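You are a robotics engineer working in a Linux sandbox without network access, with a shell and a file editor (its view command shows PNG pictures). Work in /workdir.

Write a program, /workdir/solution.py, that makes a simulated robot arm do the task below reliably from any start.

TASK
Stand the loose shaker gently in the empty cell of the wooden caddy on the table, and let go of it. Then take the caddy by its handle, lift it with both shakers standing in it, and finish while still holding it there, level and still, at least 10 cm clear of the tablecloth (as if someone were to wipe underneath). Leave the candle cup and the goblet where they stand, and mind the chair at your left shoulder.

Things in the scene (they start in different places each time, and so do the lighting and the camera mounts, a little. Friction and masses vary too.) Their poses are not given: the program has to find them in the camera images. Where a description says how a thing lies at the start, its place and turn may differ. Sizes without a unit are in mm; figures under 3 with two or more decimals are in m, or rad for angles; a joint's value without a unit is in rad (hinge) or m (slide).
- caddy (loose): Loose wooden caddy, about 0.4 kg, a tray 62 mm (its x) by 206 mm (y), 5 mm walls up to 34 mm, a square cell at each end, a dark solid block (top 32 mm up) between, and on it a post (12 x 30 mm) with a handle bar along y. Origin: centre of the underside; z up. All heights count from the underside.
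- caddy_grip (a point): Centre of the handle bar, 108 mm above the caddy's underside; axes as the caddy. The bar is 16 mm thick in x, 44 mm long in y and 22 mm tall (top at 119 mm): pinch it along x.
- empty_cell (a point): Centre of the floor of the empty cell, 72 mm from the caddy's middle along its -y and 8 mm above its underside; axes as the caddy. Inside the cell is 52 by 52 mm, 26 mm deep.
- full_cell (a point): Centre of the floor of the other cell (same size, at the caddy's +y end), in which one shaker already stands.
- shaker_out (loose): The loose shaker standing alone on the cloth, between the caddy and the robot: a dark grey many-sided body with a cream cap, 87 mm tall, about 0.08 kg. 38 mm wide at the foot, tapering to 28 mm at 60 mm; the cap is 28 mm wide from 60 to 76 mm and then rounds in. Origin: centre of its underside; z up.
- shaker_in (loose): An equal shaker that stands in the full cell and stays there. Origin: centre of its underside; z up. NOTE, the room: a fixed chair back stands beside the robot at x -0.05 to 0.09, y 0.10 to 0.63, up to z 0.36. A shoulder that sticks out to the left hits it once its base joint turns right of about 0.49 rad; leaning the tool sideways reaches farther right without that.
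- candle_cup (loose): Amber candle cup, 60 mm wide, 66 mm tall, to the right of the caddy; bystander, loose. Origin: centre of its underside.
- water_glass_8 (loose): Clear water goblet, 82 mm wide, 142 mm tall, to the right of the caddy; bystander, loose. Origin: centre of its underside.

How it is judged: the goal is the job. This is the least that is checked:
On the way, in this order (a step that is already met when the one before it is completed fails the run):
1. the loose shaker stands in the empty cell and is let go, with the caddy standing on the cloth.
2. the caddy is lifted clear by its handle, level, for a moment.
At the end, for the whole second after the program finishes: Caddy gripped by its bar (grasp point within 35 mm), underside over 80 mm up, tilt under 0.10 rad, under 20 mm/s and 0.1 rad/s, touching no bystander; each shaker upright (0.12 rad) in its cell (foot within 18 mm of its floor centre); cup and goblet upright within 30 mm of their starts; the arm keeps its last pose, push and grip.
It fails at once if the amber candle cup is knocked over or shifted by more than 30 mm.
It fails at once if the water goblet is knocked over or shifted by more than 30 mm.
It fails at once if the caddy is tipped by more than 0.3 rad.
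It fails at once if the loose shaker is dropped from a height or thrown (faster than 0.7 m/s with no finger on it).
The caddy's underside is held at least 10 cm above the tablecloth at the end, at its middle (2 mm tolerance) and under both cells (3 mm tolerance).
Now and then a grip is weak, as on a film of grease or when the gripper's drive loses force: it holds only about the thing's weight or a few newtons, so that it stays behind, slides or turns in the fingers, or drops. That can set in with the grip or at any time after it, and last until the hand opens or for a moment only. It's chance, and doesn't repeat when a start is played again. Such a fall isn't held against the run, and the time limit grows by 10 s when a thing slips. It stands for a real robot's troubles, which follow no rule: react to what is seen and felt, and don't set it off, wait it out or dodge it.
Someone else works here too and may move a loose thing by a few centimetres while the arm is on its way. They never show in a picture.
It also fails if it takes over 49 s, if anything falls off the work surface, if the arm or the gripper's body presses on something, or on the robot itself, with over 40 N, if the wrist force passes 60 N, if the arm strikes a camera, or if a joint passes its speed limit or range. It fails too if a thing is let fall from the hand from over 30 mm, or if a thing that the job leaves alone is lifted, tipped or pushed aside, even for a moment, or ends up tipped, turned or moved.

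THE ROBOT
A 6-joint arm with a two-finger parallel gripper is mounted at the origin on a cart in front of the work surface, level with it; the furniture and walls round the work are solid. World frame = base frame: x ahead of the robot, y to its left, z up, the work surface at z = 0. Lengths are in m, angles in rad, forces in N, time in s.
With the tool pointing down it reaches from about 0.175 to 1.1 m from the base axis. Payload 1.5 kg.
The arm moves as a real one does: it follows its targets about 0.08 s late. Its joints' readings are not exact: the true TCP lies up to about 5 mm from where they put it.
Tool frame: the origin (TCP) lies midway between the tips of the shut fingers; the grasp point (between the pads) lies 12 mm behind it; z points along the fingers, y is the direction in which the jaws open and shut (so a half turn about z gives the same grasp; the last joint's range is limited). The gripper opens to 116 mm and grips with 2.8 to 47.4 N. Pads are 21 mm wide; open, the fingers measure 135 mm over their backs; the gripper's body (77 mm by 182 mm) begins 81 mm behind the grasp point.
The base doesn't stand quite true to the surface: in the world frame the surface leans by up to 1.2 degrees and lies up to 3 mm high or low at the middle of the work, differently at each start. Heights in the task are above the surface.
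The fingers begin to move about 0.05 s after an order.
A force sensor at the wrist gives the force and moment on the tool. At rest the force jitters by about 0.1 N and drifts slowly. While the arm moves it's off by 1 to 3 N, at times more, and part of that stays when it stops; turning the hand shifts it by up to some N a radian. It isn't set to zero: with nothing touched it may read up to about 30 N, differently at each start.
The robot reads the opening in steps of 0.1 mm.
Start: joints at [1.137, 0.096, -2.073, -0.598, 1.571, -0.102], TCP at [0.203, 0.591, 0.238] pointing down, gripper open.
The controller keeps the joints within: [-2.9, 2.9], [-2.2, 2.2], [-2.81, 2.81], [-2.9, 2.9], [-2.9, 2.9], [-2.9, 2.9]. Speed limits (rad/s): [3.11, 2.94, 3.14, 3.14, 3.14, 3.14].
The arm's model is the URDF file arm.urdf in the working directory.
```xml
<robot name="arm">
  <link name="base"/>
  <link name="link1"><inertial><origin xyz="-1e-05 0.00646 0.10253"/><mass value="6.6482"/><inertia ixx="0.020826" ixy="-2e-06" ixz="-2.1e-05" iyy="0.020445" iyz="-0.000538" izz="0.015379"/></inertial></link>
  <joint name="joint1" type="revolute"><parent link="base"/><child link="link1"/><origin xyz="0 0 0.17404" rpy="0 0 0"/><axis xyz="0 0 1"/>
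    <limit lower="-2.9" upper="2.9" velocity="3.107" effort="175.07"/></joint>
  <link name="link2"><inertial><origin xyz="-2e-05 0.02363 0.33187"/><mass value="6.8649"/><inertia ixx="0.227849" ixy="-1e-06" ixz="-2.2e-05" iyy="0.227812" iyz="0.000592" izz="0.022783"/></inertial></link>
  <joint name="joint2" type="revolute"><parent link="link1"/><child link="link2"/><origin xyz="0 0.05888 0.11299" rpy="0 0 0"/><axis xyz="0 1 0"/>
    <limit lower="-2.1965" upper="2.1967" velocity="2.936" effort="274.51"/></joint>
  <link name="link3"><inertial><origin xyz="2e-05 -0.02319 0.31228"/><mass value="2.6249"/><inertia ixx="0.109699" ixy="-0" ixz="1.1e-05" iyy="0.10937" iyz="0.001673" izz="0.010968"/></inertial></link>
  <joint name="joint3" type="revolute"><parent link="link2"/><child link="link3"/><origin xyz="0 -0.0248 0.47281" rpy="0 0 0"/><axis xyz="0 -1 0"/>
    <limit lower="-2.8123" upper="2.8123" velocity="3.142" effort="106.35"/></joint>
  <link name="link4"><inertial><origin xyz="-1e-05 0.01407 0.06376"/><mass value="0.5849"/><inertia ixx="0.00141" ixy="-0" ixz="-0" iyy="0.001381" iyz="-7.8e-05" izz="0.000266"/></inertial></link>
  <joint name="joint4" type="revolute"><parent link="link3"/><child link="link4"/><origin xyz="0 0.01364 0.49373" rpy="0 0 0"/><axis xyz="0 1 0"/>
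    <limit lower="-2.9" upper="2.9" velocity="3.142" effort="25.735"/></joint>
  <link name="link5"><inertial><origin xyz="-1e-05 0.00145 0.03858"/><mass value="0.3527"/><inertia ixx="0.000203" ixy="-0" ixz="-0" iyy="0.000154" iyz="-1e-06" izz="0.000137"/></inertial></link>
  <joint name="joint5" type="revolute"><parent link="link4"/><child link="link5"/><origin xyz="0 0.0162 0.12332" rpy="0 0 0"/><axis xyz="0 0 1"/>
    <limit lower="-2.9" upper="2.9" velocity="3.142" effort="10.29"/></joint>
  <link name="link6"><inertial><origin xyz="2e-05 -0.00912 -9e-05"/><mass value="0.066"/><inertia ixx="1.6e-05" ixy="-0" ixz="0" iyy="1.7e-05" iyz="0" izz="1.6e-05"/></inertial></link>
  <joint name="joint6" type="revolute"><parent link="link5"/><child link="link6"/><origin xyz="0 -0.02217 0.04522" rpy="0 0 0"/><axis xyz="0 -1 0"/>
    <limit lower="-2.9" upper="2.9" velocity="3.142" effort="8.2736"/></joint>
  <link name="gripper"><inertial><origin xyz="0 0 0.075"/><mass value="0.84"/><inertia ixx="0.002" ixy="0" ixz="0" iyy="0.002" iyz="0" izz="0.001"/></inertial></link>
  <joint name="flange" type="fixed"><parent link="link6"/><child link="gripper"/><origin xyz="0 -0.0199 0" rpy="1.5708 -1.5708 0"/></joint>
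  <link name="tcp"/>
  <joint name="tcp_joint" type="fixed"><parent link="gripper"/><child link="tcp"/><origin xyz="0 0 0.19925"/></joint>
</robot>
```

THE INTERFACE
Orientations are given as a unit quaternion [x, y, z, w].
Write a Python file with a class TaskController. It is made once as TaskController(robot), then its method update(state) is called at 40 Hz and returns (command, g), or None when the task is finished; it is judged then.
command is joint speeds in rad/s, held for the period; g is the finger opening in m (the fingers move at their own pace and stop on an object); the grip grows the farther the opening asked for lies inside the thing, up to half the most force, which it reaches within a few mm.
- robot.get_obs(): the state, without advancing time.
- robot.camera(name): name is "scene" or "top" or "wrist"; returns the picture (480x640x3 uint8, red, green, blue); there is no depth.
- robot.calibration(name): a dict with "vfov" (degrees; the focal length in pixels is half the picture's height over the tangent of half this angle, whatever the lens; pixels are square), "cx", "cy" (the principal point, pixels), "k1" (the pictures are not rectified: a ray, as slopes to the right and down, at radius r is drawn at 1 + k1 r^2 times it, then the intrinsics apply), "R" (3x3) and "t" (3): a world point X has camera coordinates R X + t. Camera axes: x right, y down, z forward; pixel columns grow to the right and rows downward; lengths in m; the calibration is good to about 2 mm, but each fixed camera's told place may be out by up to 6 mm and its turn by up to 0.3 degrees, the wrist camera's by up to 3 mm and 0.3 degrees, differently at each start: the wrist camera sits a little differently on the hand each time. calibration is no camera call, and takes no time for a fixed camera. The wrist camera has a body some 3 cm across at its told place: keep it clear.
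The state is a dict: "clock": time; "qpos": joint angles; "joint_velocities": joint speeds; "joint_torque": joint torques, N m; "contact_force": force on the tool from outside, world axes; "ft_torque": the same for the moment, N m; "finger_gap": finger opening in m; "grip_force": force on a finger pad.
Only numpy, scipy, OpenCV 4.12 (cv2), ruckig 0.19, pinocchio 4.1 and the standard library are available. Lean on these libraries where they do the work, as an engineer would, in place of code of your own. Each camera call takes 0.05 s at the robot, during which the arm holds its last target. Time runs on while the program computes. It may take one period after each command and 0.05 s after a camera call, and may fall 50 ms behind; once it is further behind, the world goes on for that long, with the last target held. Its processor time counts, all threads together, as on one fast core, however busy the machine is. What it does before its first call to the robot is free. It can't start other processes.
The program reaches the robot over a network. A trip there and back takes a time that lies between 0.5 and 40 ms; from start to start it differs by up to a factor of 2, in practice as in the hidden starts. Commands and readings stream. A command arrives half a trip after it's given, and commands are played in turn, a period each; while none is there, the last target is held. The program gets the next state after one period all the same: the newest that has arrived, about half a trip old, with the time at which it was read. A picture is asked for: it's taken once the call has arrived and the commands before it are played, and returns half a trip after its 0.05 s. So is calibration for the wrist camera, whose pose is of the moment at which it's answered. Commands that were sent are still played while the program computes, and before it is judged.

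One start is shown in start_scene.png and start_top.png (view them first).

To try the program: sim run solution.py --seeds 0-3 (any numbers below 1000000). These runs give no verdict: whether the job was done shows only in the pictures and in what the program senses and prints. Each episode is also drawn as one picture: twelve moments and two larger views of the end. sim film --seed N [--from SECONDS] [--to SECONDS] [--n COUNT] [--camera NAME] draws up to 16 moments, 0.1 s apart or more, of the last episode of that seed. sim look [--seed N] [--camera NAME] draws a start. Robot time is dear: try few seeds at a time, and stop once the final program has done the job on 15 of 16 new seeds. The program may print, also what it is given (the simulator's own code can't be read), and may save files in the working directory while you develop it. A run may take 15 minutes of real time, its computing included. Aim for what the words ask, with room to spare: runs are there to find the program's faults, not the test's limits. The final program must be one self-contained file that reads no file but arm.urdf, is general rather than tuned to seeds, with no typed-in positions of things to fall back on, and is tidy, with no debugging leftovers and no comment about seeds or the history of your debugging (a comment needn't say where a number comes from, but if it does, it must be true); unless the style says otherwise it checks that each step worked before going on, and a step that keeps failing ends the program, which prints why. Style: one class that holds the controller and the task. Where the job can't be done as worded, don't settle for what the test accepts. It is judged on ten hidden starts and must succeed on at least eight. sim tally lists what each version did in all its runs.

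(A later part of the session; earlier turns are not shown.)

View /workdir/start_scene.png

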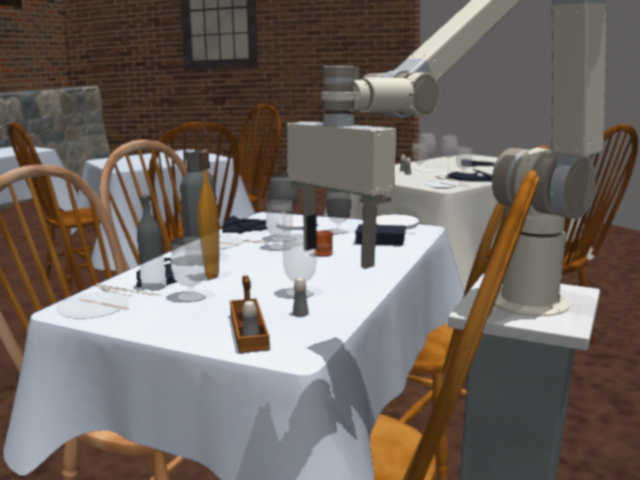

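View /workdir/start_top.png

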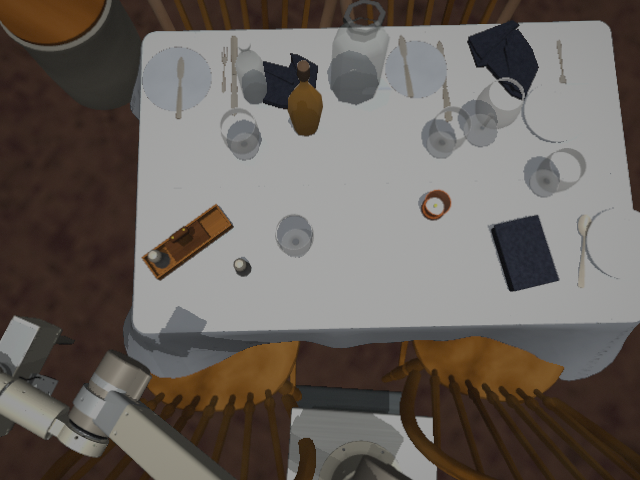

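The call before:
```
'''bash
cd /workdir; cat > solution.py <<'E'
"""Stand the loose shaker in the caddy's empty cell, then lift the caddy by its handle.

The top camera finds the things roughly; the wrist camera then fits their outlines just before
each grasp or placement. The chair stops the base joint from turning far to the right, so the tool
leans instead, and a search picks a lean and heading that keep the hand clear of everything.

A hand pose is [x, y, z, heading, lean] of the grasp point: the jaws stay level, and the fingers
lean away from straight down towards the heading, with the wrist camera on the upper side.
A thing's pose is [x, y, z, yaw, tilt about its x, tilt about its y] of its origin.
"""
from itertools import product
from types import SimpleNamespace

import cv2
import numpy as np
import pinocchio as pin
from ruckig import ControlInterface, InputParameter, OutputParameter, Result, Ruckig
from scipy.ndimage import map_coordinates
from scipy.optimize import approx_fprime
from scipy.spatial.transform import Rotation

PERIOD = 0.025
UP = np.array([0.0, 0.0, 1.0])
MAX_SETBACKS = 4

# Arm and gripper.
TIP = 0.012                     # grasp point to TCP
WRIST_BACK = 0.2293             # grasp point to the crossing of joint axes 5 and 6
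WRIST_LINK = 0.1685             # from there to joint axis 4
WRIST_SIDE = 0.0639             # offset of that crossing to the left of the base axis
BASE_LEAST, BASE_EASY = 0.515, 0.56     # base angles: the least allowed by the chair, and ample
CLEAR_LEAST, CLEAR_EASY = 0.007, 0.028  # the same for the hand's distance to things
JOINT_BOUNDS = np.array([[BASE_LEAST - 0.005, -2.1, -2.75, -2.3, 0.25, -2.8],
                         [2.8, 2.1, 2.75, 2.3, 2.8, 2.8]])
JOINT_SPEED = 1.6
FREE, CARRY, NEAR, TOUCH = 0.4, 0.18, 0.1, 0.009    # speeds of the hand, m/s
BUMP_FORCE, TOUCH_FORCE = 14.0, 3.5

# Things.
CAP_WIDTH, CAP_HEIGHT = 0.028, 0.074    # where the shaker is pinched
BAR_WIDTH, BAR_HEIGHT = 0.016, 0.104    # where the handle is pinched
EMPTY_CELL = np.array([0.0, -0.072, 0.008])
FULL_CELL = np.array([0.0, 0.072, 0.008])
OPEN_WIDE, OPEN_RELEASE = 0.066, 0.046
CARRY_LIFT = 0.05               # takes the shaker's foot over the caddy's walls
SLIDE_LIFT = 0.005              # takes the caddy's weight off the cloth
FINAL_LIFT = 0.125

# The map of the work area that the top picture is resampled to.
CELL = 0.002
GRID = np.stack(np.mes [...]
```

View /workdir/m.png

```text
True [ 0.482   0.256   0.     -0.0872  0.      0.    ] [0.356 0.266 0.    0.    0.    0.   ] 0.45705715 468 1.314397085
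  sh_hover caddy True 77/86 [ 0.4771  0.2597 -0.004  -0.0934] 0.28
  sh_hover shaker True 102/124 [ 0.3526  0.2688 -0.0047  0.    ] 0.09
  sh_hover full True 120/146 [0.4836 0.3287 0.0039 0.    ] 0.04
  sh_hover empty False 24/142 [0.4643 0.1797 0.004  0.    ] 0.05
  sh_near caddy True 64/78 [ 0.4786  0.2582 -0.0079 -0.0919] 0.33
  sh_near shaker True 75/84 [ 0.3521  0.2692 -0.008   0.    ] 0.10
  sh_near full True 86/122 [ 0.4857  0.3305 -0.      0.    ] 0.04
  sh_near empty False 23/145 [0.4625 0.1834 0.0001 0.    ] 0.05
  bar_hover caddy True 26/26 [ 0.477   0.2546 -0.008  -0.0846] 0.27
  bar_hover shaker False 19/84 [ 0.3266  0.2163 -0.007   0.    ] 0.10
  bar_hover empty False 41/117 [ 0.4615  0.1898 -0.0001  0.    ] 0.04
  bar_near caddy True 29/29 [ 0.4776  0.2544 -0.0077 -0.0889] 0.30
  bar_near shaker False 29/108 [ 0.3295  0.2176 -0.0083  0.    ] 0.08
  bar_near empty False 41/125 [0.4621 0.1922 0.0004 0.    ] 0.04
True [0.518  0.288  0.     0.5528 0.     0.    ] [0.434 0.25  0.    0.    0.    0.   ] 0.3898891 489 1.0760444480000002
  sh_hover caddy True 36/44 [ 0.5158  0.3001 -0.0031  0.5447] 0.27
  sh_hover shaker False 19/139 [ 0.4859  0.2523 -0.0028  0.    ] 0.09
  sh_hover empty False 32/145 [0.548  0.2371 0.0049 0.    ] 0.05
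  sh_near caddy True 38/41 [ 0.517   0.2983 -0.0073  0.5581] 0.22
  sh_near shaker False 17/139 [ 0.4887  0.2451 -0.007   0.    ] 0.05
  sh_near empty False 32/146 [0.5484 0.2378 0.0006 0.    ] 0.03
  bar_hover caddy True 32/32 [ 0.5154  0.2975 -0.0067  0.5566] 0.28
  bar_hover empty False 45/139 [0.5446 0.23   0.0013 0.    ] 0.05
  bar_near caddy True 33/33 [ 0.5155  0.297  -0.0059  0.5589] 0.31
  bar_near empty False 35/140 [0.5441 0.2316 0.0021 0.    ] 0.05
True [0.476  0.386  0.     0.5528 0.     0.    ] [0.49  0.204 0.    0.    0.    0.   ] 0.45935807 258 1.195189095
  sh_hover shaker True 23/27 [0.4662 0.1574 0.0004 0.    ] 0.08
  sh_near shaker False 29/119 [0.4629 0.1208 0.0007 0.    ] 0.08
  cell shaker False 39/150 [ 0.5099  0.1945 -0.0003  0.    ] 0.09
  bar_hover caddy True 53/53 [ 0.4665  0.3941 -0.0019  0.567 ] 0.29
  bar_hover shaker False 23/98 [ 0.4564  0.1823 -0.002   0.    ] 0.10
  bar_hover empty False 31/131 [0.5106 0.3436 0.0061 0.    ] 0.05
  bar_near caddy True 49/49 [ 0.4665  0.3941 -0.0024  0.5686] 0.32
  bar_near shaker False 21/114 [ 0.4614  0.206  -0.0024  0.    ] 0.11
  bar_near empty False 25/130 [0.5105 0.3426 0.0055 0.    ] 0.05
True [0.518  0.326  0.     1.0328 0.     0.    ] [0.514 0.156 0.    0.    0.    0.   ] 0.48852494 459 1.037189614999999
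  sh_near shaker False 11/86 [0.559  0.1022 0.0011 0.    ] 0.07
  cell shaker True 30/46 [0.4747 0.096  0.0011 0.    ] 0.10
  bar_hover caddy True 41/41 [ 0.5142  0.3242 -0.0018  1.033 ] 0.29
  bar_hover shaker True 99/147 [ 0.5145  0.1519 -0.0038  0.    ] 0.10
  bar_hover empty False 26/137 [0.5684 0.2801 0.0062 0.    ] 0.04
  bar_near caddy True 41/41 [ 0.5151  0.325  -0.002   1.0297] 0.23
  bar_near shaker True 98/149 [ 0.5149  0.1522 -0.0039  0.    ] 0.08
  bar_near empty False 26/137 [0.5675 0.2823 0.0061 0.    ] 0.04
```

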